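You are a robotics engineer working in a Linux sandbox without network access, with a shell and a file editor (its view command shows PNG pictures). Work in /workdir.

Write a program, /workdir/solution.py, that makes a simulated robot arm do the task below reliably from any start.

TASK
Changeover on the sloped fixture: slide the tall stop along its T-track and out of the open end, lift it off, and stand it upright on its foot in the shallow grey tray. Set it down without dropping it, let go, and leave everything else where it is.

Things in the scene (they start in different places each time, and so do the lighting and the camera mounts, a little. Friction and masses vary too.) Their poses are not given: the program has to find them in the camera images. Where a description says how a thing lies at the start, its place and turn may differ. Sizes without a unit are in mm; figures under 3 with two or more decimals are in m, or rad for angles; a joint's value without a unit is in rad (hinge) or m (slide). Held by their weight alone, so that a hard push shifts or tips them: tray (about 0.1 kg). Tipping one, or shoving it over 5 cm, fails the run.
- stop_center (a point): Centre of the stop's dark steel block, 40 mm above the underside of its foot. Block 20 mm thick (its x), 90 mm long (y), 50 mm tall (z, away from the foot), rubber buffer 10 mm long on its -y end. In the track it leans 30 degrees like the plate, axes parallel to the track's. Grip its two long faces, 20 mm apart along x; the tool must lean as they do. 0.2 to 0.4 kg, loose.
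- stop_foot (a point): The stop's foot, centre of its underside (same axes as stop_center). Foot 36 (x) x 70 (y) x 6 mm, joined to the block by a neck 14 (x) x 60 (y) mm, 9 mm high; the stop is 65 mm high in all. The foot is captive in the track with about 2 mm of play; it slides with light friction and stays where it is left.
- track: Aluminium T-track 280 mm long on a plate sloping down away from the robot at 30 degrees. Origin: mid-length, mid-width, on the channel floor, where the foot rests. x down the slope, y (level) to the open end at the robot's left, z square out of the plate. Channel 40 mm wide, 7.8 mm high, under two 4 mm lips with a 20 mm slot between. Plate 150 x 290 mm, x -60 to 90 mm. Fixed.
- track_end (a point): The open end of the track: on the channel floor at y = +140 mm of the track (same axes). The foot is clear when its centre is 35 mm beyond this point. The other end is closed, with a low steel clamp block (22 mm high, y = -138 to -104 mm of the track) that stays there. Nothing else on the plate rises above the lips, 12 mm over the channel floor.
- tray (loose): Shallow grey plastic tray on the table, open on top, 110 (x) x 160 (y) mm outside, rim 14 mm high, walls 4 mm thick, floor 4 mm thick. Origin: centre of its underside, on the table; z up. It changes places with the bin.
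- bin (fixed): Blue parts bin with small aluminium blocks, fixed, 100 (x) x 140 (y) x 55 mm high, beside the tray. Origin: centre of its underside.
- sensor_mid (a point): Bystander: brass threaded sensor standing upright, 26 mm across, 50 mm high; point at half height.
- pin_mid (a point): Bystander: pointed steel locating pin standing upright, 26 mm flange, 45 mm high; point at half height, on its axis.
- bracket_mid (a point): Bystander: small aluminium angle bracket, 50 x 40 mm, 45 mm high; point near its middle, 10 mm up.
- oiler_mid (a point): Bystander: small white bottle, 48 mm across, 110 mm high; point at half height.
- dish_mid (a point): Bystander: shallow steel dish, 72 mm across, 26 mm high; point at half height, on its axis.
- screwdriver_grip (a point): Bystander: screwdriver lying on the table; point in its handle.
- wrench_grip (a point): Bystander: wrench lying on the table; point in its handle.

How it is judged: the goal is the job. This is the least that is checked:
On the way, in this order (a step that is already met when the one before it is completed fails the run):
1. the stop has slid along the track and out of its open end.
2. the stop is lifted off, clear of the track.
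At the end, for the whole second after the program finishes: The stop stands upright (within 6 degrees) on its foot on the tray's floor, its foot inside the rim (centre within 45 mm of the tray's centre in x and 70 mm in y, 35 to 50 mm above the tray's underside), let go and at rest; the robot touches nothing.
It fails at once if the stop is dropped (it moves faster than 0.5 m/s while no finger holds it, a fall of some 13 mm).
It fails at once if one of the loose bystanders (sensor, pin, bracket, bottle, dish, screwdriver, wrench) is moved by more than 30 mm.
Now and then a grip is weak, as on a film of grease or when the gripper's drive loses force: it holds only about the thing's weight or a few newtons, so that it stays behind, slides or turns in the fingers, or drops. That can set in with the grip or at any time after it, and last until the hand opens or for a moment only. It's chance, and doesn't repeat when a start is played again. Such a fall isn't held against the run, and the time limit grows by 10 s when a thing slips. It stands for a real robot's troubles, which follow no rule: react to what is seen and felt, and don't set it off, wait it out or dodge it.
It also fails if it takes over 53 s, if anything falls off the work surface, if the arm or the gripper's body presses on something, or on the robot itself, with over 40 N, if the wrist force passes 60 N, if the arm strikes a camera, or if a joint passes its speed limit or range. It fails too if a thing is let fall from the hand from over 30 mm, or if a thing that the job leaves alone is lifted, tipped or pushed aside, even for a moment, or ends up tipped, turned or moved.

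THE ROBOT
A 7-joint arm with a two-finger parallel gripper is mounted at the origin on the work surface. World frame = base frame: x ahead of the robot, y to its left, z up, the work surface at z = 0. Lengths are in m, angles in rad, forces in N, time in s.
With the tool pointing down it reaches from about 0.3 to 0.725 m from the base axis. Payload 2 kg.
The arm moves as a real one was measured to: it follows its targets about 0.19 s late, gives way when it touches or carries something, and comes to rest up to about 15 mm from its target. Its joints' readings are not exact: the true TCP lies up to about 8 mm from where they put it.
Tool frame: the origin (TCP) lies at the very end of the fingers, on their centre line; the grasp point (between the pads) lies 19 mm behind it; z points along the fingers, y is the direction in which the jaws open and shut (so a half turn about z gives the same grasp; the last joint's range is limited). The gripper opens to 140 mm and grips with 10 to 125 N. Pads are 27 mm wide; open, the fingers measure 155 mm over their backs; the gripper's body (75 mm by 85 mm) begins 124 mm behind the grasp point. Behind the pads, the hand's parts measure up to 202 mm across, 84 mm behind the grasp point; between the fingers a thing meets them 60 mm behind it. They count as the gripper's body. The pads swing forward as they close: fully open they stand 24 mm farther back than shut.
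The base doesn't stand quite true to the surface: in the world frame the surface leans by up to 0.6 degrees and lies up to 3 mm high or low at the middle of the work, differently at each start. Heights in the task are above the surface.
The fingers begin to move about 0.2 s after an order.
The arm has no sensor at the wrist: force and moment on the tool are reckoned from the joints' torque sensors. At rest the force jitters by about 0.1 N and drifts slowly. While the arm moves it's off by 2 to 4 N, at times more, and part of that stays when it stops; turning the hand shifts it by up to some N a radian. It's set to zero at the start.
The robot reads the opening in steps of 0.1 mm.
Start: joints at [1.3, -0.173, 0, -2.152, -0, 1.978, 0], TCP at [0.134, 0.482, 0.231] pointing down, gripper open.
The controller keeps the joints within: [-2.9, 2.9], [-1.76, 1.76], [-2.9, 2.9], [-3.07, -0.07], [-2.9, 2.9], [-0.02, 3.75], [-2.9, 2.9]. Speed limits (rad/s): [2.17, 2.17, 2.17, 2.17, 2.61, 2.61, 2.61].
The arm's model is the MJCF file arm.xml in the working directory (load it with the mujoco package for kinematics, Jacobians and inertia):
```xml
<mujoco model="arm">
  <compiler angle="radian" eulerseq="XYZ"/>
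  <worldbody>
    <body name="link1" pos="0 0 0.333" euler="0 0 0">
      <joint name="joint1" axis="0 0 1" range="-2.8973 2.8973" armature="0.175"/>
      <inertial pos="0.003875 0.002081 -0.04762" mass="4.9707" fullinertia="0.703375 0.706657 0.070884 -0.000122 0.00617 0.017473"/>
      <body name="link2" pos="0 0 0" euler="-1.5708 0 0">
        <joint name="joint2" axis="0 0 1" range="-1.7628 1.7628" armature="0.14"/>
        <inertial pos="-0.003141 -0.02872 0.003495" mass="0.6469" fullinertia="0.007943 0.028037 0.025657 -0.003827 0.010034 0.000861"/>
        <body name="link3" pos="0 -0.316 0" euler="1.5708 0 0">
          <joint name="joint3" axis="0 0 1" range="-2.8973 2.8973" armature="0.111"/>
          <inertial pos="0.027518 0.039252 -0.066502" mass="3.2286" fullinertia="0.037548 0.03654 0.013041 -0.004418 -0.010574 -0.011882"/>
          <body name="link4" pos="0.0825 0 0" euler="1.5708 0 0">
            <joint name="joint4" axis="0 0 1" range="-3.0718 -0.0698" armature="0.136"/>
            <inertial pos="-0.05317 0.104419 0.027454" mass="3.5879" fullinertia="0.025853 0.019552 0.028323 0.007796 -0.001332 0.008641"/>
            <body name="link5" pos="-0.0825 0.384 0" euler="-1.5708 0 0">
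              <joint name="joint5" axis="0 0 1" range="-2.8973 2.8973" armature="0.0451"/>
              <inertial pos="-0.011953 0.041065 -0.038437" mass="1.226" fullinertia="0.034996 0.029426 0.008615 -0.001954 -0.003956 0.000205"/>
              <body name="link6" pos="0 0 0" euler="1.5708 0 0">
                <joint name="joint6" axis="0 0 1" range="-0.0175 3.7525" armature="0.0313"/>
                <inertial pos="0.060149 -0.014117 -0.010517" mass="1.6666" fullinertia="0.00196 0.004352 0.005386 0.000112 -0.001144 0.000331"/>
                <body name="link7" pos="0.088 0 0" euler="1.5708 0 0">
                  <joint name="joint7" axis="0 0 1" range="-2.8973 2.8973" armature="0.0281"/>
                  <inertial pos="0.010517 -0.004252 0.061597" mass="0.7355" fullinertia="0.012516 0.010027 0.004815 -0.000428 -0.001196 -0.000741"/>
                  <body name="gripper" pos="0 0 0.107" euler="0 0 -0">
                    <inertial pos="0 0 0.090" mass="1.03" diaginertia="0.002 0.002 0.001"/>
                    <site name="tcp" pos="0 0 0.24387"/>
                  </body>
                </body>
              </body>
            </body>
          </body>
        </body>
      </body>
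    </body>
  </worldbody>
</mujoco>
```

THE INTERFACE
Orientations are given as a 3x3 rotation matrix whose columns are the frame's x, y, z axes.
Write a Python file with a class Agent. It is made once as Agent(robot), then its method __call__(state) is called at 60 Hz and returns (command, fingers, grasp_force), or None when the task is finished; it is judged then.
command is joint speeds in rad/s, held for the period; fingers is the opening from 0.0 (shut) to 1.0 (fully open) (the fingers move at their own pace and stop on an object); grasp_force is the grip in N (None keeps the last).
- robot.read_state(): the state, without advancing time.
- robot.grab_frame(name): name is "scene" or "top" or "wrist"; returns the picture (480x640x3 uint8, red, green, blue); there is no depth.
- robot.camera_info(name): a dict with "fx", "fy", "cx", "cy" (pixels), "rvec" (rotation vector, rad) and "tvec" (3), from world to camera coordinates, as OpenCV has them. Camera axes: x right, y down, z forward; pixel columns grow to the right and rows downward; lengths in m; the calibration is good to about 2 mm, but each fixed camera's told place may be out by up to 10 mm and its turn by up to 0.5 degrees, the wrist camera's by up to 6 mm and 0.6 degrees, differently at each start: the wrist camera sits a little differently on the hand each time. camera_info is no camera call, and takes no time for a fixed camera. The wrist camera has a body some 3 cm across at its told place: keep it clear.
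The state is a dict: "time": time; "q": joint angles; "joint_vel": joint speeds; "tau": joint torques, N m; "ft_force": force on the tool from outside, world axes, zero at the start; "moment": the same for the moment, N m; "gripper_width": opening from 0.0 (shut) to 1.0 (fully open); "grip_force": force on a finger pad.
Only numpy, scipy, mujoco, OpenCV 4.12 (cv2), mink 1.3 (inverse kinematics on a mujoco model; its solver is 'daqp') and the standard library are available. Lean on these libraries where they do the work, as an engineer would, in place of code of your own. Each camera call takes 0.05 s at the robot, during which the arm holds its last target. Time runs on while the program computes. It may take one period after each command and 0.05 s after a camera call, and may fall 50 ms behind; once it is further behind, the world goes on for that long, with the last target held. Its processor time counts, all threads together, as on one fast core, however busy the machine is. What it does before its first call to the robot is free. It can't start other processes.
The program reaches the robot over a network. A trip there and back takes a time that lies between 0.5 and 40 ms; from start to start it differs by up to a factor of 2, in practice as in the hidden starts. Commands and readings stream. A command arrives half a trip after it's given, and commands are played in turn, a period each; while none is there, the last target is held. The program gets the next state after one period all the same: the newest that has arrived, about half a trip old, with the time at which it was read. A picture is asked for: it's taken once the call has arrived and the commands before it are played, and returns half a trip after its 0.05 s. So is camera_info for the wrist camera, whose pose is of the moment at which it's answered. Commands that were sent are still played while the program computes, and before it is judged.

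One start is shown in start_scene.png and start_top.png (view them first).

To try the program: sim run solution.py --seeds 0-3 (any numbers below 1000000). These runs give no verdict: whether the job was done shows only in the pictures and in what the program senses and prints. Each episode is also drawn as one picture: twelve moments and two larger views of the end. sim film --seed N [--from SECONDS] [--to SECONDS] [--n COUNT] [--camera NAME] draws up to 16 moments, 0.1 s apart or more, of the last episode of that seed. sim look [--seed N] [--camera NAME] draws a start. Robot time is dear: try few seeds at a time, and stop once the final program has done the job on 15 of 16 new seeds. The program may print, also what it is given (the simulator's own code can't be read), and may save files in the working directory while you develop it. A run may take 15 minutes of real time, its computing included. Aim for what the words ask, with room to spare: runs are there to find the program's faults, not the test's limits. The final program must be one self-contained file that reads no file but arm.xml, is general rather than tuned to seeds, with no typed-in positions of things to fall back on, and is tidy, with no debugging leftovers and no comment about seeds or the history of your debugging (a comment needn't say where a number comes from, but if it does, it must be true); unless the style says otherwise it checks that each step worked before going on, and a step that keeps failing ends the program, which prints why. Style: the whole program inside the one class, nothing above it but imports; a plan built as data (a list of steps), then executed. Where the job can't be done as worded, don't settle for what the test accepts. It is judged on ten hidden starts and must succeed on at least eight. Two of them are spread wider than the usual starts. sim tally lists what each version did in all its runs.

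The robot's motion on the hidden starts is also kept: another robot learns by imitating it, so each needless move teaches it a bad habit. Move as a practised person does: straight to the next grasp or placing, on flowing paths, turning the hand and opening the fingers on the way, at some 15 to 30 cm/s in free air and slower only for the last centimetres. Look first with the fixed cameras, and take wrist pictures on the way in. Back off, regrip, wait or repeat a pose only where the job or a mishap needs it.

View /workdir/start_scene.png

View /workdir/start_top.png

```bash
cd /workdir; ls -la; cat arm.xml | head -5; sim --help; sim run --help; sim look --help; sim film --help; nproc; python -c "import sys;print(sys.version)"
```

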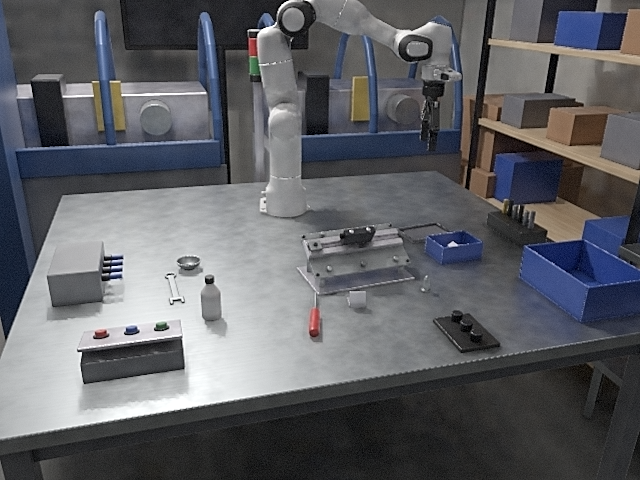

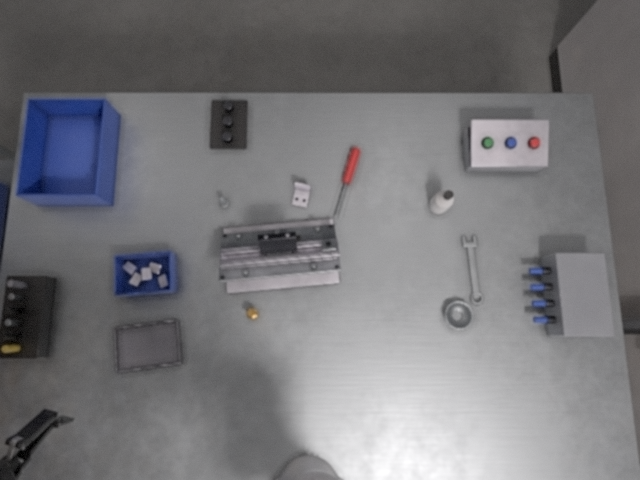

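```text
total 812
drwxr-xr-x  3 agent agent   4096 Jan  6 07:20 .
drwxr-xr-x 23 root  root    4096 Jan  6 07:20 ..
-rw-r--r--  1 agent agent   2534 Jan  1  1970 arm.xml
drwxr-xr-x  2 agent agent   4096 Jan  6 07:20 pics
-rw-r--r--  1 agent agent 470673 Jan  1  1970 start_scene.png
-rw-r--r--  1 agent agent 342276 Jan  1  1970 start_top.png
<mujoco model="arm">
  <compiler angle="radian" eulerseq="XYZ"/>
  <worldbody>
    <body name="link1" pos="0 0 0.333" euler="0 0 0">
      <joint name="joint1" axis="0 0 1" range="-2.8973 2.8973" armature="0.175"/>
usage: sim [-h] {run,look,film,tally} ...

positional arguments:
  {run,look,film,tally}

options:
  -h, --help            show this help message and exit
usage: sim run [-h] [--seeds SEEDS] [--film] program

positional arguments:
  program

options:
  -h, --help     show this help message and exit
  --seeds SEEDS
  --film
usage: sim look [-h] [--seed SEED] [--camera CAMERA]

options:
  -h, --help       show this help message and exit
  --seed SEED
  --camera CAMERA
usage: sim film [-h] [--seed SEED] [--from START] [--to STOP] [--n N]
                [--camera CAMERA]

options:
  -h, --help       show this help message and exit
  --seed SEED
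  --from START
  --to STOP
  --n N
  --camera CAMERA
4
3.13.15 (main, Aug  5 2026, 12:25:43) [GCC 15.3.0]
```

```bash
cd /workdir; mkdir -p dev data; cat > dev/snap.py <<'E'
import numpy as np, cv2, pickle, time, os, glob
class Agent:
    def __init__(s, robot):
        s.r=robot
    def __call__(s, st):
        d={'st':st}
        for n in ('top','scene','wrist'):
            d[n]=s.r.grab_frame(n); d[n+'_i']=s.r.camera_info(n)
        k=len(glob.glob('/workdir/data/snap*.pkl'))
        pickle.dump(d,open('/workdir/data/snap%03d.pkl'%k,'wb'))
        print(k,st,[d[n+'_i'] for n in ('top','scene','wrist')])
        return None
E
time sim run dev/snap.py --seeds 0-1; ls data pics; sim look --seed 2 --camera top; sim tally
```

```text
seed 0: ran (1.52 s)
  peaks (forces smoothed over 0.04 s; joint_speed as a share of its limit): {'wrist_N': 0.07, 'joint_speed': 0.0}
  printed:
    0 {'time': 0.0, 'q': array([ 1.29999231e+00, -1.74371336e-01, -8.43470610e-04, -2.15093435e+00,
           -1.87962403e-07,  1.97857369e+00,  1.44529925e-05]), 'joint_vel': array([-0.00159197, -0.00078966, -0.00127925, -0.00010717,  0.00082524,
            0.00276842,  0.00018861]), 'tau': array([  0.02567336, -25.47388198,  -0.08044838,  23.63880295,
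             0.64632405,   2.48352682,  -0.04025836]), 'ft_force': array([0., 0., 0.]), 'moment': array([-0.00367581, -0.00237765, -0.00552899]), 'grip_force': 0.0, 'gripper_width': 0.9998357142857142} [{'fx': 471.00823909703684, 'fy': 471.00823909703684, 'cx': 314.268153984231, 'cy': 235.096969659672, 'rvec': array([ 2.11726616, -2.13962505,  0.18325855]), 'tvec': array([-0.03309307,  0.59087096,  1.14105337])}, {'fx': 572.6669636193567, 'fy': 572.6669636193567, 'cx': 322.2181685584537, 'cy': 238.8346781991144, 'rvec': array([ 1.68660402,  1.2418784 , -0.77932078]), 'tvec': array([-0.15378621, -0.1365119 ,  2.09639364])}, {'fx': 461.2310763373002, 'fy': 461.2310763373002, 'cx': 319.7811096336915, 'cy': 240.0256230786555, 'rvec': array([-0.41610831, -3.05787055, -0.37403913]), 'tvec': array([-0.01726897, -0.51723005,  0.34121846])}]
seed 1: ran (1.52 s)
  peaks (forces smoothed over 0.04 s; joint_speed as a share of its limit): {'wrist_N': 0.06, 'joint_speed': 0.0}
  printed:
    1 {'time': 0.0, 'q': array([ 1.30000159e+00, -1.74354565e-01, -8.55986709e-04, -2.15094246e+00,
            2.29755140e-06,  1.97860250e+00, -3.90844286e-06]), 'joint_vel': array([-0.00135736, -0.00043156,  0.00177477,  0.00181091,  0.00136352,
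            0.0013955 ,  0.00069611]), 'tau': array([ -0.13829707, -25.20426014,  -0.25816635,  23.72499131,
             0.67447239,   2.51670507,  -0.04009337]), 'ft_force': array([0., 0., 0.]), 'moment': array([ 0.00545607, -0.01248323,  0.00369329]), 'grip_force': 0.0, 'gripper_width': 0.9998357142857142} [{'fx': 471.00823909703684, 'fy': 471.00823909703684, 'cx': 314.268153984231, 'cy': 235.096969659672, 'rvec': array([ 2.1057431 , -2.1489936 ,  0.18242883]), 'tvec': array([-0.0072127 ,  0.58231355,  1.15933069])}, {'fx': 572.6669636193567, 'fy': 572.6669636193567, 'cx': 322.2181685584537, 'cy': 238.8346781991144, 'rvec': array([ 1.67822874,  1.21312756, -0.78610562]), 'tvec': array([-0.16698921, -0.14197095,  2.08928238])}, {'fx': 461.2310763373002, 'fy': 461.2310763373002, 'cx': 319.7811096336915, 'cy': 240.0256230786555, 'rvec': array([-0.41610752, -3.05787172, -0.37403509]), 'tvec': array([-0.01726945, -0.5172314 ,  0.34122091])}]
2 run
data:
snap000.pkl
snap001.pkl

pics:
picture: /workdir/pics/look_1.png
version 1, dev/snap.py: 2 runs, on seeds 0-1; peak wrist force 0 N, highest fall 0 mm, largest shift of a thing to be left alone 0 mm
The program as it stands hasn't run.

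real	0m5.723s
user	0m0.066s
sys	0m0.004s
```

```bash
cd /workdir; cat > dev/v.py <<'E'
import pickle,cv2,numpy as np
for k in (0,1):
    d=pickle.load(open('data/snap%03d.pkl'%k,'rb'))
    for n in ('top','scene','wrist'):
        i=d[n+'_i'];R=cv2.Rodrigues(i['rvec'])[0];print(n,-R.T@i['tvec'],R.round(3))
    t=cv2.resize(d['top'][170:420,80:400],None,fx=3,fy=3,interpolation=cv2.INTER_CUBIC)
    s=cv2.resize(d['scene'][180:340,260:500],None,fx=4,fy=4,interpolation=cv2.INTER_CUBIC)
    w=cv2.resize(d['wrist'],(960,720))
    cv2.imwrite('pics/a%d.png'%k,np.vstack([t,s,w])[:,:,::-1])
E
python dev/v.py; for s in 3 4 5 6 7 8 9 10 11 12 13; do sim look --seed $s --camera top; done
```

View /workdir/pics/a0.png

View /workdir/pics/look_1.png

```text
top [ 0.3828457  -0.042007    1.22633234] [[-0.01  -1.    -0.004]
 [-0.985  0.011 -0.174]
 [ 0.174  0.002 -0.985]]
scene [ 1.91106881 -0.45892291  0.75786396] [[ 0.304  0.952  0.012]
 [ 0.403 -0.117 -0.908]
 [-0.863  0.281 -0.42 ]]
wrist [0.09543072 0.4090981  0.45583648] [[-0.964  0.267 -0.   ]
 [ 0.259  0.935  0.241]
 [ 0.065  0.232 -0.971]]
top [ 0.37047155 -0.02241767  1.24315607] [[-0.02  -1.    -0.006]
 [-0.984  0.021 -0.175]
 [ 0.175  0.003 -0.985]]
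scene [ 1.92133227 -0.47455442  0.70457251] [[ 0.318  0.948  0.008]
 [ 0.38  -0.12  -0.917]
 [-0.868  0.295 -0.399]]
wrist [0.09543058 0.40910016 0.45583805] [[-0.964  0.267 -0.   ]
 [ 0.259  0.935  0.241]
 [ 0.065  0.232 -0.971]]
picture: /workdir/pics/look_2.png
picture: /workdir/pics/look_3.png
picture: /workdir/pics/look_4.png
picture: /workdir/pics/look_5.png
picture: /workdir/pics/look_6.png
picture: /workdir/pics/look_7.png
picture: /workdir/pics/look_8.png
picture: /workdir/pics/look_9.png
picture: /workdir/pics/look_10.png
picture: /workdir/pics/look_11.png
picture: /workdir/pics/look_12.png
```

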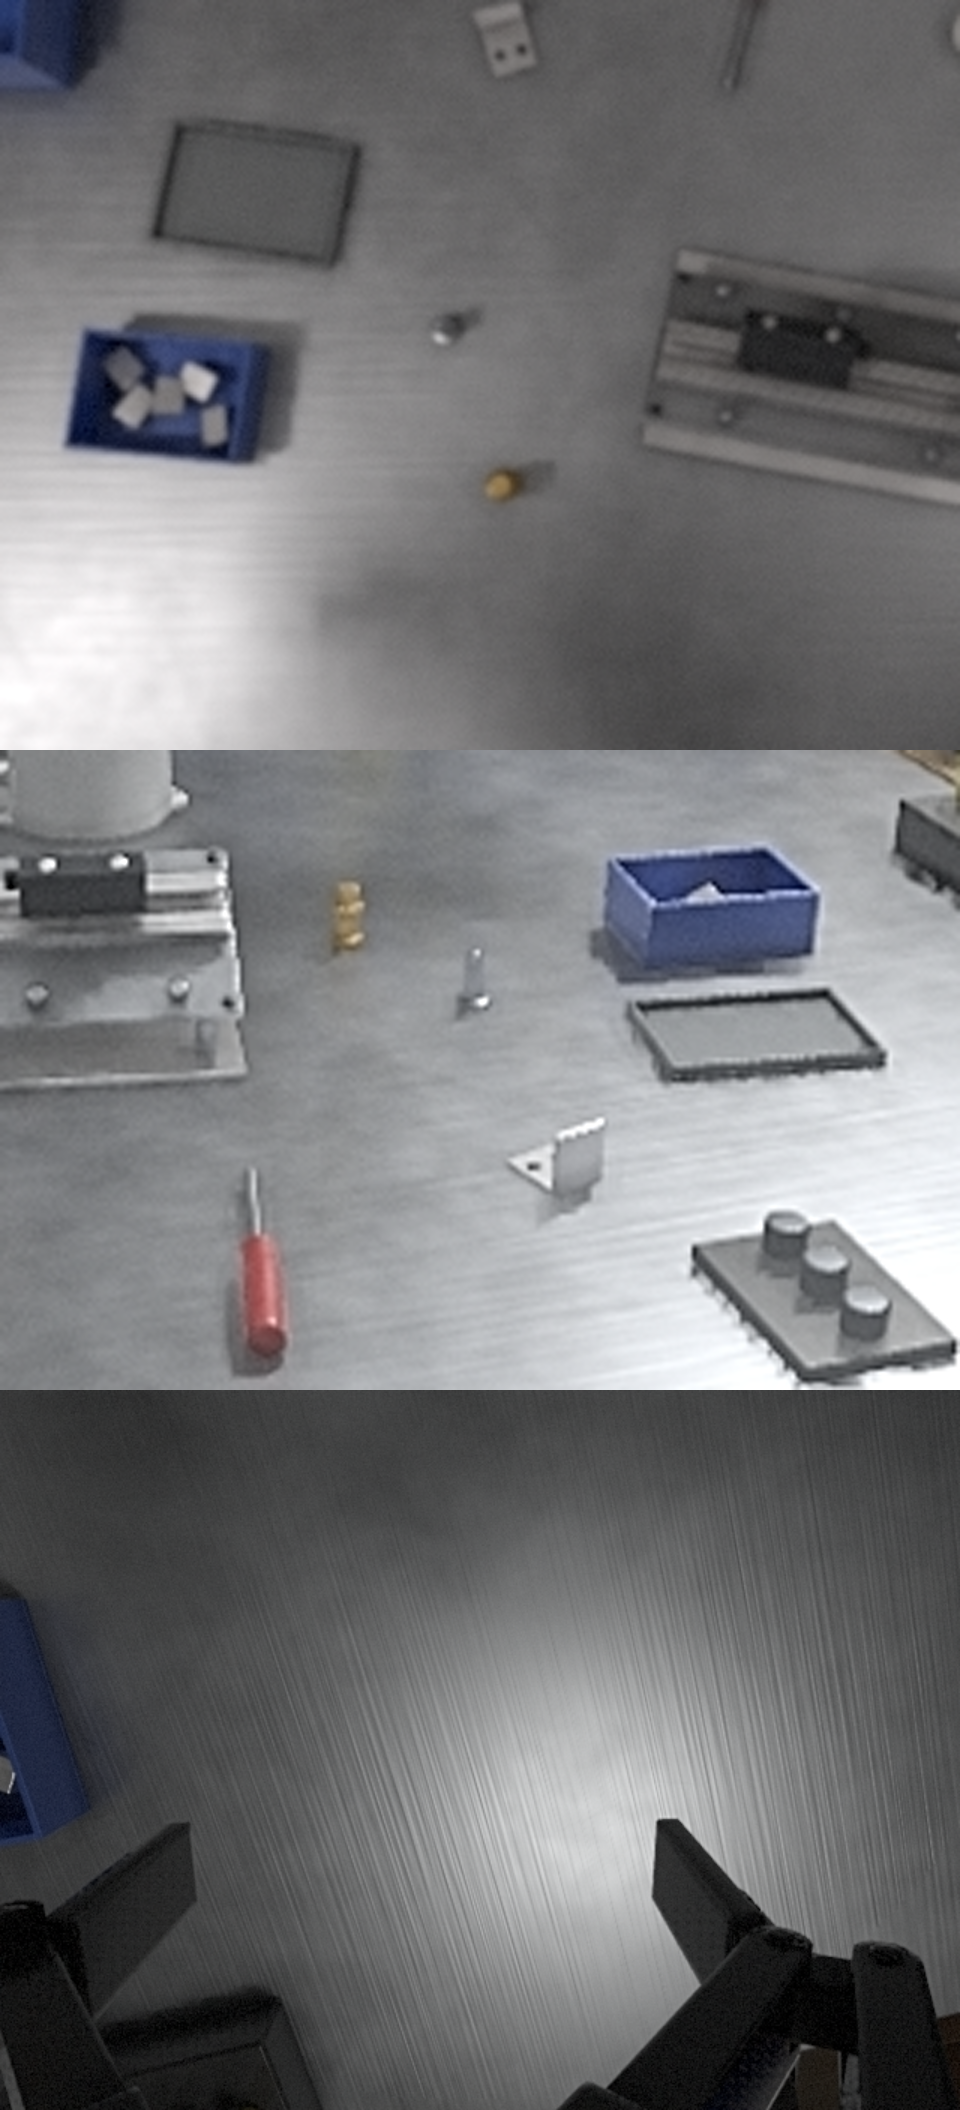

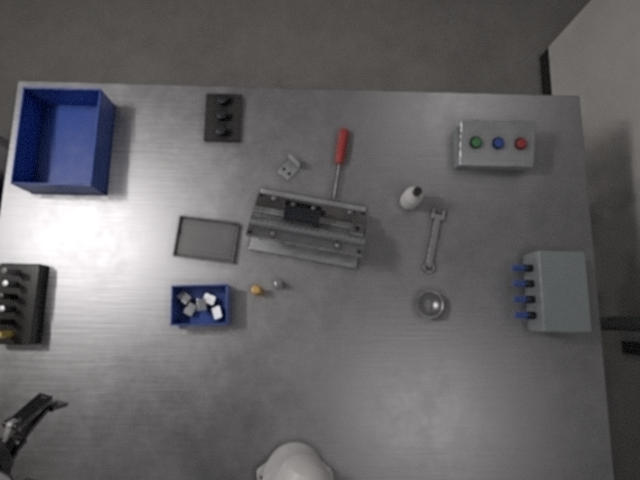

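```bash
cd /workdir; python -c "
import cv2,numpy as np
L=[cv2.imread('pics/look_%d.png'%k)[100:420,60:500] for k in range(1,13)]
cv2.imwrite('pics/m.png',np.vstack([np.hstack(L[i:i+4]) for i in (0,4,8)]))"
```

View /workdir/pics/m.png

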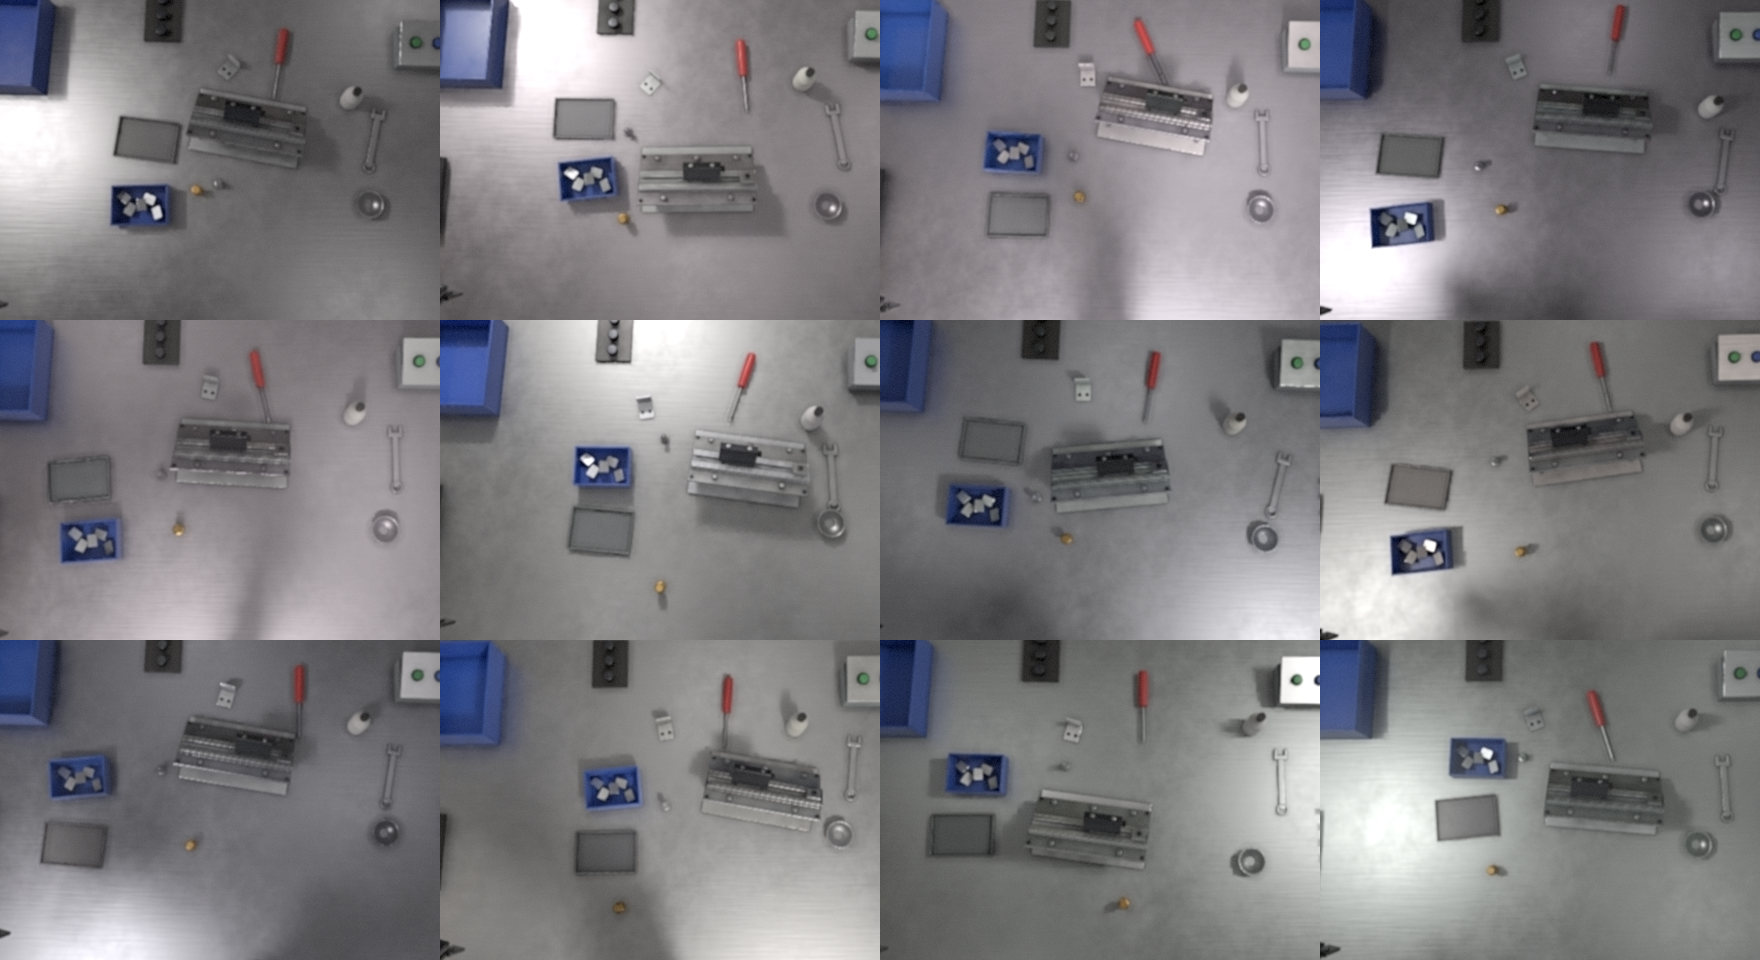

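```bash
cd /workdir; sed -i "s/print(k,st.*/print(k)/" dev/snap.py; sim run dev/snap.py --seeds 2-23 | grep -v peaks | tr '\n' ' '; python -c "
import cv2,numpy as np,pickle
L=[cv2.resize(pickle.load(open('data/snap%03d.pkl'%k,'rb'))['scene'][190:330,200:500,::-1],None,fx=2,fy=2,interpolation=cv2.INTER_CUBIC) for k in range(12)]
cv2.imwrite('pics/m.png',np.vstack([np.hstack(L[i:i+3]) for i in (0,3,6,9)]))"
```

View /workdir/pics/m.png

```text
seed 2: ran (1.54 s)   printed:     4 seed 3: ran (1.52 s)   printed:     5 seed 4: ran (1.52 s)   printed:     2 seed 5: ran (1.52 s)   printed:     3 seed 6: ran (1.52 s)   printed:     6 seed 7: ran (1.52 s)   printed:     7 seed 8: ran (1.57 s)   printed:     8 seed 9: ran (1.57 s)   printed:     9 seed 10: ran (1.57 s)   printed:     10 seed 11: ran (1.56 s)   printed:     12 seed 12: ran (1.57 s)   printed:     11 seed 13: ran (1.55 s)   printed:     13 seed 14: ran (1.54 s)   printed:     14 seed 15: ran (1.57 s)   printed:     16 seed 16: ran (1.57 s)   printed:     15 seed 17: ran (1.52 s)   printed:     17 seed 18: ran (1.53 s)   printed:     18 seed 19: ran (1.55 s)   printed:     20 seed 20: ran (1.51 s)   printed:     19 seed 21: ran (1.52 s)   printed:     21 seed 22: ran (1.52 s)   printed:     23 seed 23: ran (1.53 s)   printed:     22 22 run
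```

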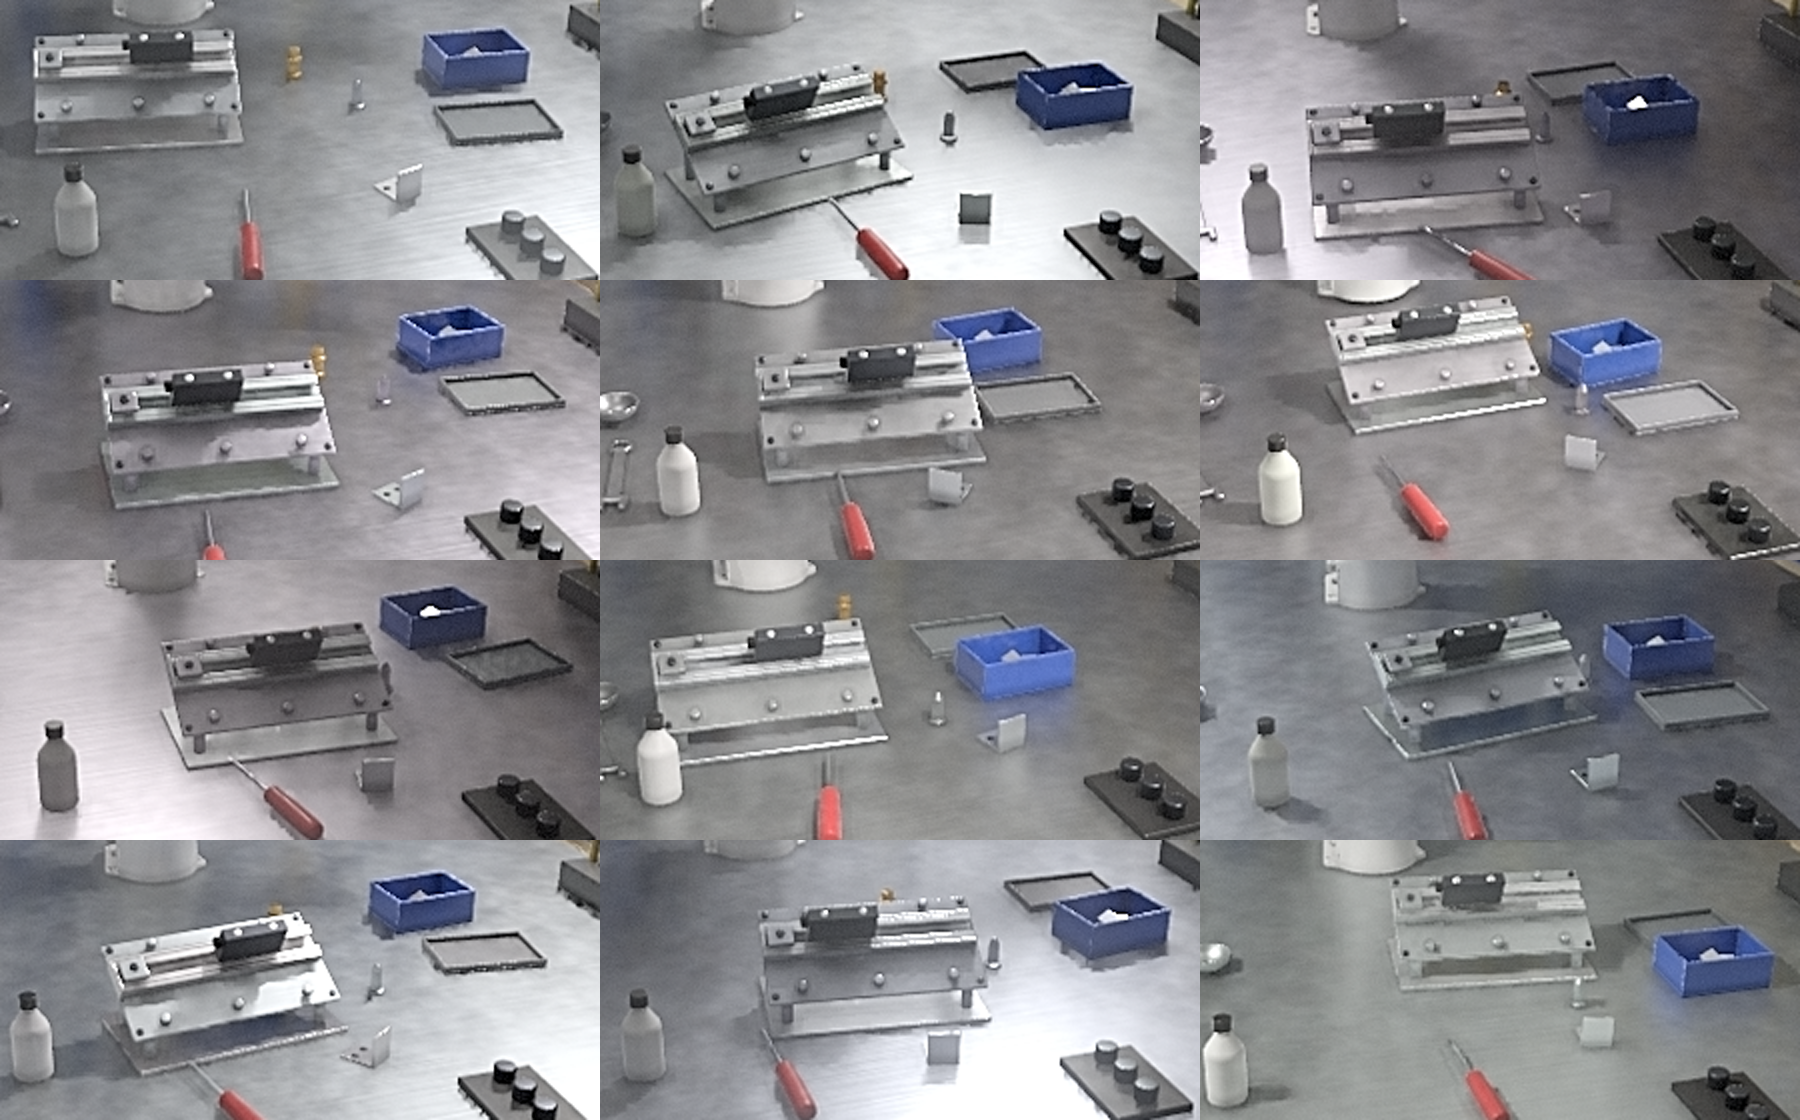

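```bash
cd /workdir/data; python - <<'E'
import os
m={2:4,3:5,4:2,5:3,11:12,12:11,15:16,16:15,19:20,20:19,22:23,23:22}
for s in range(24): os.rename('snap%03d.pkl'%m.get(s,s),'fix%03d.pkl'%s)
E
cd ..; cat > dev/v.py <<'E'
import pickle,cv2,numpy as np
d=pickle.load(open('data/fix007.pkl','rb'))
t=cv2.resize(d['top'][195:305,295:445],None,fx=8,fy=8,interpolation=cv2.INTER_CUBIC)
s=cv2.resize(d['scene'][205:305,210:360],None,fx=8,fy=8,interpolation=cv2.INTER_CUBIC)
cv2.imwrite('pics/a.png',np.vstack([t,s])[:,:,::-1])
E
python dev/v.py
```

View /workdir/pics/a.png

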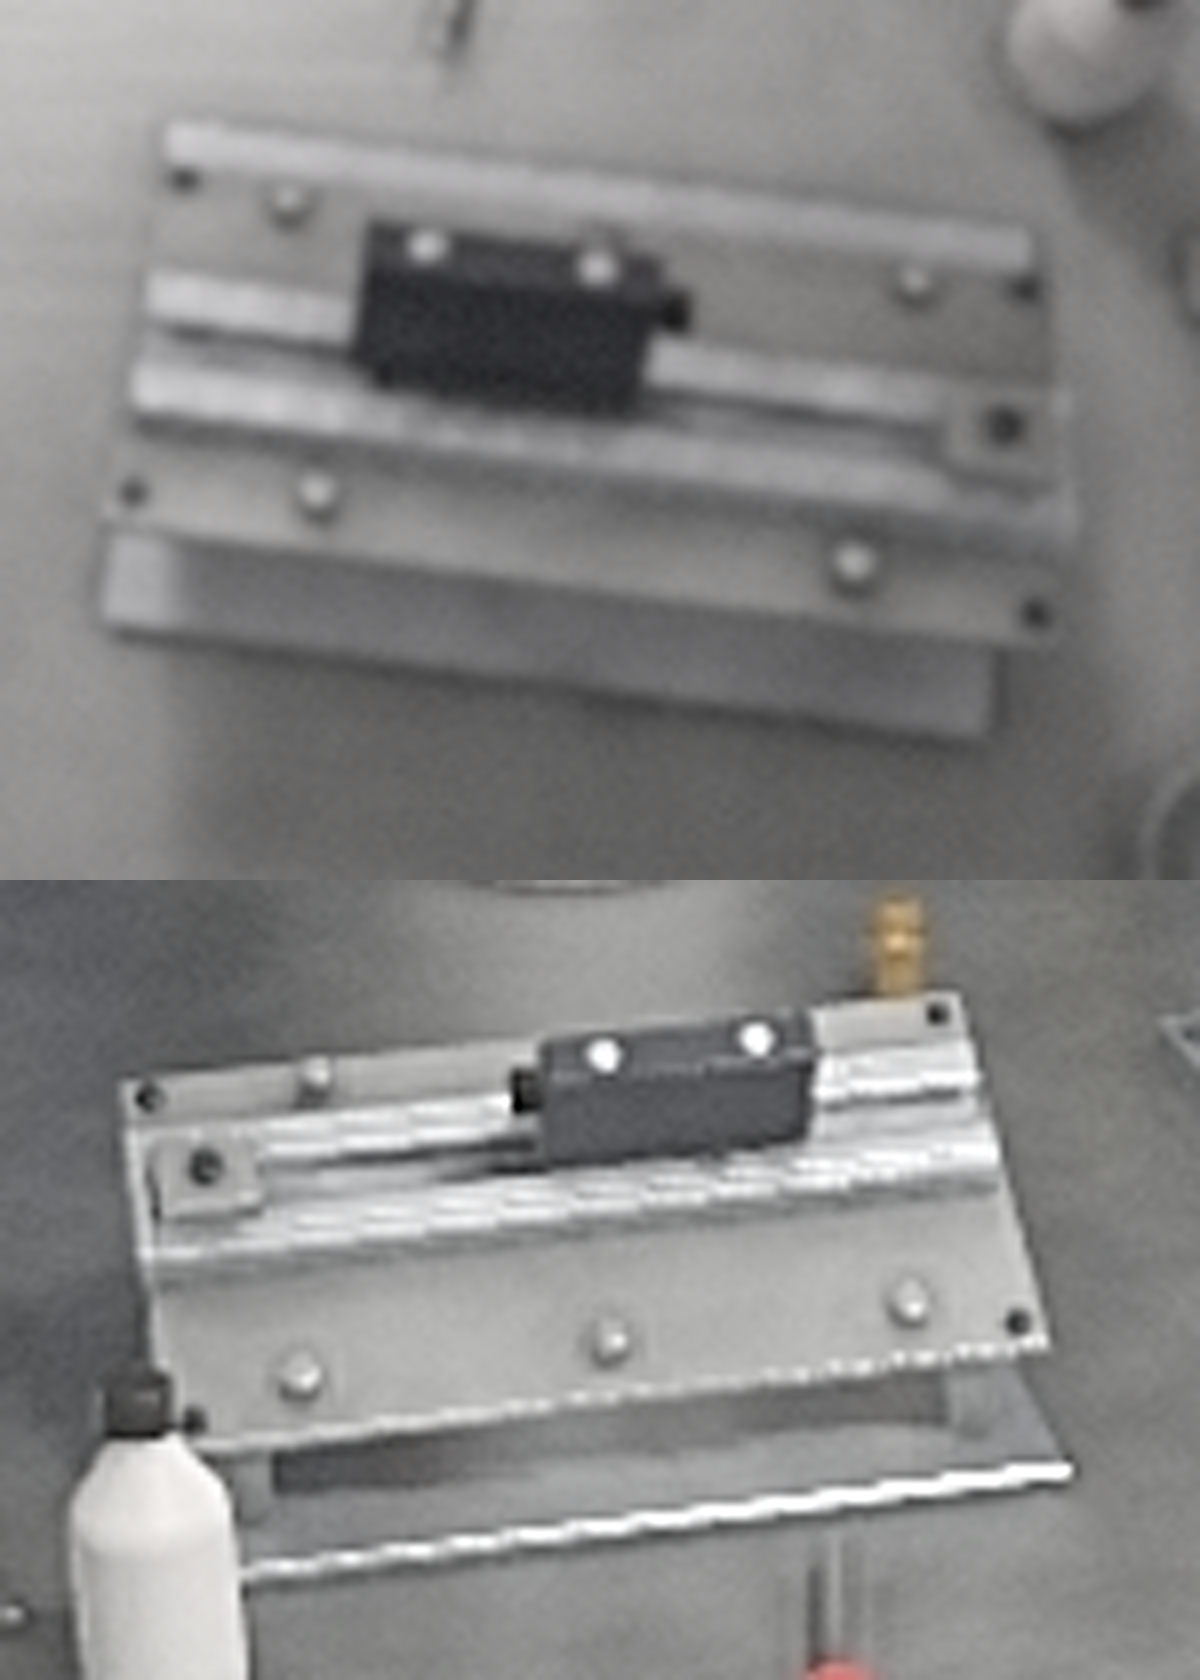

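```bash
cd /workdir; cat > dev/t.py <<'E'
import pickle,cv2,numpy as np
np.set_printoptions(precision=4,suppress=True)
d=pickle.load(open('data/fix007.pkl','rb'))
def P(i): return np.array([[i['fx'],0,i['cx']],[0,i['fy'],i['cy']],[0,0,1]])@np.c_[cv2.Rodrigues(i['rvec'])[0],i['tvec']]
pts={'up+':((133,492),(937,1013)),'up-':((1036,612),(149,1098)),'lo+':((184,178),(1018,1322)),'lo-':((1024,288),(193,1419)),'clamp':((1004,426),(205,1167)),
's+':((426,246),(757,1038)),'s-':((597,267),(604,1054)),'b+':((288,203),(909,1303)),'b-':((914,283),(301,1376)),'bu-':((853,562),(316,1078))}
X={}
for k,(a,b) in pts.items():
    a=(np.array(a)+.5)/8-.5+[295,195]; b=(np.array(b)-[0,880]+.5)/8-.5+[210,205]
    x=cv2.triangulatePoints(P(d['top_i']),P(d['scene_i']),a,b)[:,0];X[k]=x[:3]/x[3]
y=X['up+']+X['lo+']-X['up-']-X['lo-'];y/=np.linalg.norm(y)
x=X['lo+']+X['lo-']-X['up-']-X['up+'];x/=np.linalg.norm(x);z=np.cross(x,y)
c=(X['up+']+X['lo+']+X['up-']+X['lo-'])/4-.015*x
print(x,y,z,c)
for k in X: print(k,X[k],np.array([x,y,z])@(X[k]-c))
E
python dev/t.py
```

```text
[ 0.8613 -0.0879 -0.5004] [0.1079 0.9941 0.0039] [ 0.4971 -0.0574  0.8658] [ 0.549  -0.1429  0.097 ]
up+ [ 0.5207 -0.005   0.1225] [-0.0493  0.134   0.0001]
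up- [ 0.492 -0.272  0.121] [-0.0499 -0.1344 -0.0001]
lo+ [ 0.6322 -0.0164  0.0574] [ 0.0803  0.1345 -0.0001]
lo- [ 0.603  -0.2833  0.0568] [ 0.0789 -0.1339  0.0001]
clamp [ 0.5477 -0.264   0.118 ] [-0.001  -0.1205  0.0245]
s+ [ 0.5905 -0.0898  0.1532] [0.0029 0.0574 0.0662]
s- [ 0.5854 -0.1396  0.1533] [0.0029 0.0074 0.0666]
b+ [ 0.6226 -0.0503  0.066 ] [0.0708 0.0998 0.0044]
b- [ 0.6019 -0.2475  0.0651] [ 0.0707 -0.0985  0.0047]
bu- [ 0.5048 -0.2179  0.125 ] [-0.0455 -0.0793  0.0066]
```

```bash
cd /workdir; cat > dev/p1.py <<'E'
import pickle,cv2,numpy as np,time,glob
from scipy.optimize import least_squares
from scipy.spatial.transform import Rotation as Rot
np.set_printoptions(precision=4,suppress=True,linewidth=200)
def cam(i): return (np.array([[i['fx'],0,i['cx']],[0,i['fy'],i['cy']],[0,0,1]]),cv2.Rodrigues(i['rvec'])[0],i['tvec'])
def proj(c,X):
    u=(X@c[1].T+c[2])@c[0].T; return u[...,:2]/u[...,2:]
def axes(yaw): return Rot.from_euler('ZY',[yaw,np.pi/6]).as_matrix()
DARK=np.array([[-50,135,0],[-50,-135,0],[80,135,0],[80,-135,0],[0,-121,24]])*1e-3
BRI=np.array([[71,100,5],[71,-100,5],[-46,80,6],[-46,-80,6]])*1e-3
def plan(img,c,z,x0,y0,nx,ny,s):
    H=c[0]@np.c_[c[1][:,1]*s,c[1][:,0]*s,c[1]@[x0,y0,z]+c[2]]
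    return cv2.warpPerspective(img,H,(ny,nx),flags=cv2.INTER_LINEAR|cv2.WARP_INVERSE_MAP)
def spots(img):
    g=np.log(cv2.cvtColor(img,cv2.COLOR_RGB2GRAY).astype(np.float32)+10)
    g=cv2.GaussianBlur(g,(0,0),1.3)
    xx=cv2.Sobel(g,-1,2,0,ksize=3)/4;yy=cv2.Sobel(g,-1,0,2,ksize=3)/4;xy=cv2.Sobel(g,-1,1,1,ksize=3)/4
    r=np.sqrt((xx-yy)**2/4+xy**2);m=(xx+yy)/2
    return np.maximum(m-r,0),np.maximum(-m-r,0)
def fixture(d):
    c=cam(d['top_i']);dk,br=spots(d['top'])
    s=.0025;x0,y0,nx,ny=.15,-.55,300,420;M=68
    maps=[]
    for pts,im in((DARK,dk),(BRI,br)):
        im=np.sqrt(np.minimum(im,.03)/.03)
        for p in pts: maps.append((p,plan(cv2.GaussianBlur(im,(0,0),.7),c,.1+(axes(0)@p)[2],x0,y0,nx,ny,s)))
    res=[]
    for yaw in np.radians(np.arange(-35,35.1,1)):
        R=axes(yaw);S=0
        for p,m in maps:
            i,j=np.round((R@p)[:2]/s).astype(int)+M
            S=S+m[i:i+nx-2*M,j:j+ny-2*M]
        i,j=np.unravel_index(S.argmax(),S.shape)
        res.append((S[i,j],x0+(i+M)*s,y0+(j+M)*s,yaw))
    res=np.array(res);b=res[res[:,0].argmax()]
    oth=res[(np.hypot(*(res[:,1:3]-b[1:3]).T)>.015)|(abs(res[:,3]-b[3])>.08),0].max()
    def peaks(im,uv,r):
        o=[]
        for u,v in np.round(uv).astype(int):
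            w=im[v-r:v+r+1,u-r:u+r+1];j,i=np.unravel_index(w.argmax(),w.shape);u+=i-r;v+=j-r
            w=im[v-1:v+2,u-1:u+2];o.append([u+w.sum(0)@[-1,0,1]/(w.sum()+1e-9),v+w.sum(1)@[-1,0,1]/(w.sum()+1e-9)])
        return np.array(o)
    uv=peaks(dk,proj(c,DARK@axes(b[3]).T+[b[1],b[2],.1]),2)
    f=least_squares(lambda p:(proj(c,DARK@axes(p[3]).T+p[:3])-uv).ravel(),[b[1],b[2],.1,b[3]],loss='soft_l1',f_scale=.5)
    return f.x,b[0],oth,abs(f.fun).max()
def tray(d,fx):
    c=cam(d['top_i']);s=.0025;x0,y0,nx,ny=.1,-.3,320,400
    im=plan(d['top'],c,.011,x0,y0,nx,ny,s).astype(np.float32)
    g=cv2.GaussianBlur(np.log(im.mean(2)+10),(0,0),.7)
    blue=((im[...,2]-im[...,0])>.3*im[...,2]+5).astype(np.float32)
    res=[]
    for yaw in np.arange(-30,31,2.):
        A=cv2.getRotationMatrix2D((ny/2,nx/2),-yaw,1)
        r=cv2.warpAffine(g,A,(ny,nx),borderMode=cv2.BORDER_REPLICATE);b=cv2.warpAffine(blue,A,(ny,nx))
        def ridge(ax): return np.sqrt(np.minimum(abs(2*r-np.roll(r,2,ax)-np.roll(r,-2,ax)),.3))
        h=cv2.blur(ridge(0),(56,1));v=cv2.blur(ridge(1),(1,36))
        sides=np.array([np.roll(h,21,0),np.roll(h,-21,0),np.roll(v,31,1),np.roll(v,-31,1)])
        rough=cv2.blur(np.maximum(ridge(0),ridge(1)),(50,30))
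        S=(sides.mean(0)+sides.min(0))/2-rough-cv2.blur(b,(60,40))
        i,j=np.unravel_index(S.argmax(),S.shape);sc=S[i,j]
        S[max(i-12,0):i+12,max(j-12,0):j+12]=-1
        u=cv2.invertAffineTransform(A)@[j,i,1]
        res.append((sc,x0+u[1]*s,y0+u[0]*s,np.radians(yaw),S.max()))
    res=np.array(res);b=res[res[:,0].argmax()]
    return b[1:4],b[0],max(res[:,4].max(),np.r_[0,res[np.hypot(*(res[:,1:3]-b[1:3]).T)>.04,0]].max())
if __name__=='__main__':
  L=[]
  for f in sorted(glob.glob('data/fix*.pkl')):
    d=pickle.load(open(f,'rb'));t=time.process_time();r=fixture(d);t1=time.process_time();tr=tray(d,r[0])
    print(f,r[0],np.array(r[1:]),tr[0],np.array(tr[1:]),'%.2f %.2f'%(t1-t,time.process_time()-t1))
    im=d['top'].copy();c=cam(d['top_i'])
    for u in proj(c,DARK@axes(r[0][3]).T+r[0][:3]): cv2.circle(im,tuple(np.round(u).astype(int)),4,(255,0,0))
    for u in proj(c,np.array([[a*.055,b*.08,.014] for a in(-1,1) for b in(-1,1)])@Rot.from_euler('z',tr[0][2]).as_matrix().T+[*tr[0][:2],0]): cv2.circle(im,tuple(np.round(u).astype(int)),2,(0,255,0))
    L.append(im[160:390,80:460,::-1])
  cv2.imwrite('pics/m.png',np.vstack([np.hstack(L[i:i+4]) for i in range(0,24,4)]))
E
python dev/p1.py
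```

View /workdir/pics/m.png

```text
data/fix000.pkl [ 0.4273 -0.1406  0.0957 -0.1953] [7.0716 3.5721 0.5147] [ 0.6096  0.3512 -0.1396] [0.2904 0.1531] 0.09 0.29
data/fix001.pkl [ 0.5829 -0.0956  0.0836  0.1814] [6.0989 2.5802 0.6835] [0.3575 0.325  0.    ] [0.2674 0.1351] 0.08 0.27
data/fix002.pkl [ 0.6071 -0.0182  0.1027 -0.1618] [7.2727 3.0846 0.915 ] [ 0.585   0.2439 -0.1047] [0.3338 0.1332] 0.07 0.27
data/fix003.pkl [ 0.4446 -0.0246  0.092   0.0328] [6.2933 3.2528 0.6434] [0.61 0.28 0.  ] [0.4155 0.1438] 0.08 0.27
data/fix004.pkl [ 0.6382 -0.0695  0.0884 -0.1685] [5.3066 3.2109 1.7955] [0.385  0.2825 0.    ] [0.2461 0.1515] 0.07 0.28
data/fix005.pkl [ 0.6176 -0.0816  0.0857 -0.0918] [6.0199 3.1069 1.0711] [ 0.5334  0.3906 -0.0698] [0.3126 0.1452] 0.08 0.25
data/fix006.pkl [ 0.59    0.0154  0.0971 -0.0422] [6.3069 2.7134 0.9449] [0.5302 0.4163 0.1396] [0.1832 0.1547] 0.06 0.25
data/fix007.pkl [ 0.549  -0.1489  0.0877 -0.1063] [6.1775 3.2153 0.1283] [ 0.386   0.218  -0.0698] [0.3164 0.1442] 0.07 0.24
data/fix008.pkl [0.5253 0.0129 0.0947 0.1135] [6.8415 3.6331 1.0507] [ 0.6268  0.33   -0.1047] [0.1822 0.1317] 0.08 0.27
data/fix009.pkl [ 0.6156 -0.0565  0.0889  0.105 ] [6.5465 2.8301 0.7676] [ 0.5307  0.3825 -0.1396] [0.2703 0.1464] 0.07 0.28
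data/fix010.pkl [ 0.6096  0.0064  0.0941 -0.1411] [5.7543 2.9586 1.3645] [ 0.3778  0.4241 -0.0698] [0.2127 0.1445] 0.08 0.27
data/fix011.pkl [ 0.5321 -0.1867  0.0869 -0.1848] [6.4223 3.0692 0.4671] [0.3875 0.22   0.    ] [0.1617 0.1467] 0.08 0.28
data/fix012.pkl [ 0.4375  0.0787  0.0867 -0.1312] [6.4097 2.9207 0.3721] [0.4355 0.406  0.0698] [0.1937 0.1313] 0.07 0.28
data/fix013.pkl [ 0.5176 -0.0945  0.0978 -0.0908] [6.9984 3.0215 0.6007] [0.4839 0.2608 0.1396] [0.3149 0.1243] 0.08 0.27
data/fix014.pkl [ 0.52   -0.1938  0.0903  0.1512] [5.4371 2.9104 0.2595] [ 0.3164  0.3848 -0.1396] [0.2853 0.1302] 0.09 0.28
data/fix015.pkl [ 0.546  -0.0826  0.0912 -0.1793] [5.3995 2.684  1.1882] [0.4045 0.4388 0.1047] [0.1853 0.1458] 0.08 0.30
data/fix016.pkl [ 0.5225 -0.0293  0.0932 -0.0628] [6.7682 3.7627 1.0036] [0.4512 0.2893 0.0698] [0.1872 0.1356] 0.07 0.25
data/fix017.pkl [ 0.5267 -0.0238  0.0855 -0.0482] [5.7949 2.9909 0.9223] [0.4319 0.2877 0.0349] [0.2737 0.1433] 0.07 0.25
data/fix018.pkl [ 0.4789 -0.0907  0.0845 -0.1641] [6.7321 3.35   0.5062] [0.4179 0.3346 0.0698] [0.3008 0.1563] 0.06 0.27
data/fix019.pkl [ 0.5058 -0.0269  0.0907 -0.1678] [6.7906 3.5364 0.8856] [ 0.3157  0.3665 -0.0349] [0.1968 0.1376] 0.06 0.27
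data/fix020.pkl [ 0.5218 -0.1932  0.1035  0.0129] [6.777  3.0359 0.4547] [ 0.523   0.2867 -0.0349] [0.2165 0.1381] 0.08 0.27
data/fix021.pkl [ 0.6557 -0.0107  0.1063 -0.1656] [5.1723 3.0805 1.0587] [0.6381 0.2574 0.0349] [0.3427 0.133 ] 0.06 0.22
data/fix022.pkl [ 0.6159 -0.0097  0.0945  0.0581] [5.8485 3.6998 0.8761] [ 0.44    0.3296 -0.1396] [0.3553 0.1398] 0.08 0.29
data/fix023.pkl [ 0.506   0.0467  0.0937 -0.1616] [5.3126 3.1128 0.34  ] [ 0.3453  0.3537 -0.0698] [0.2857 0.1428] 0.09 0.33
```

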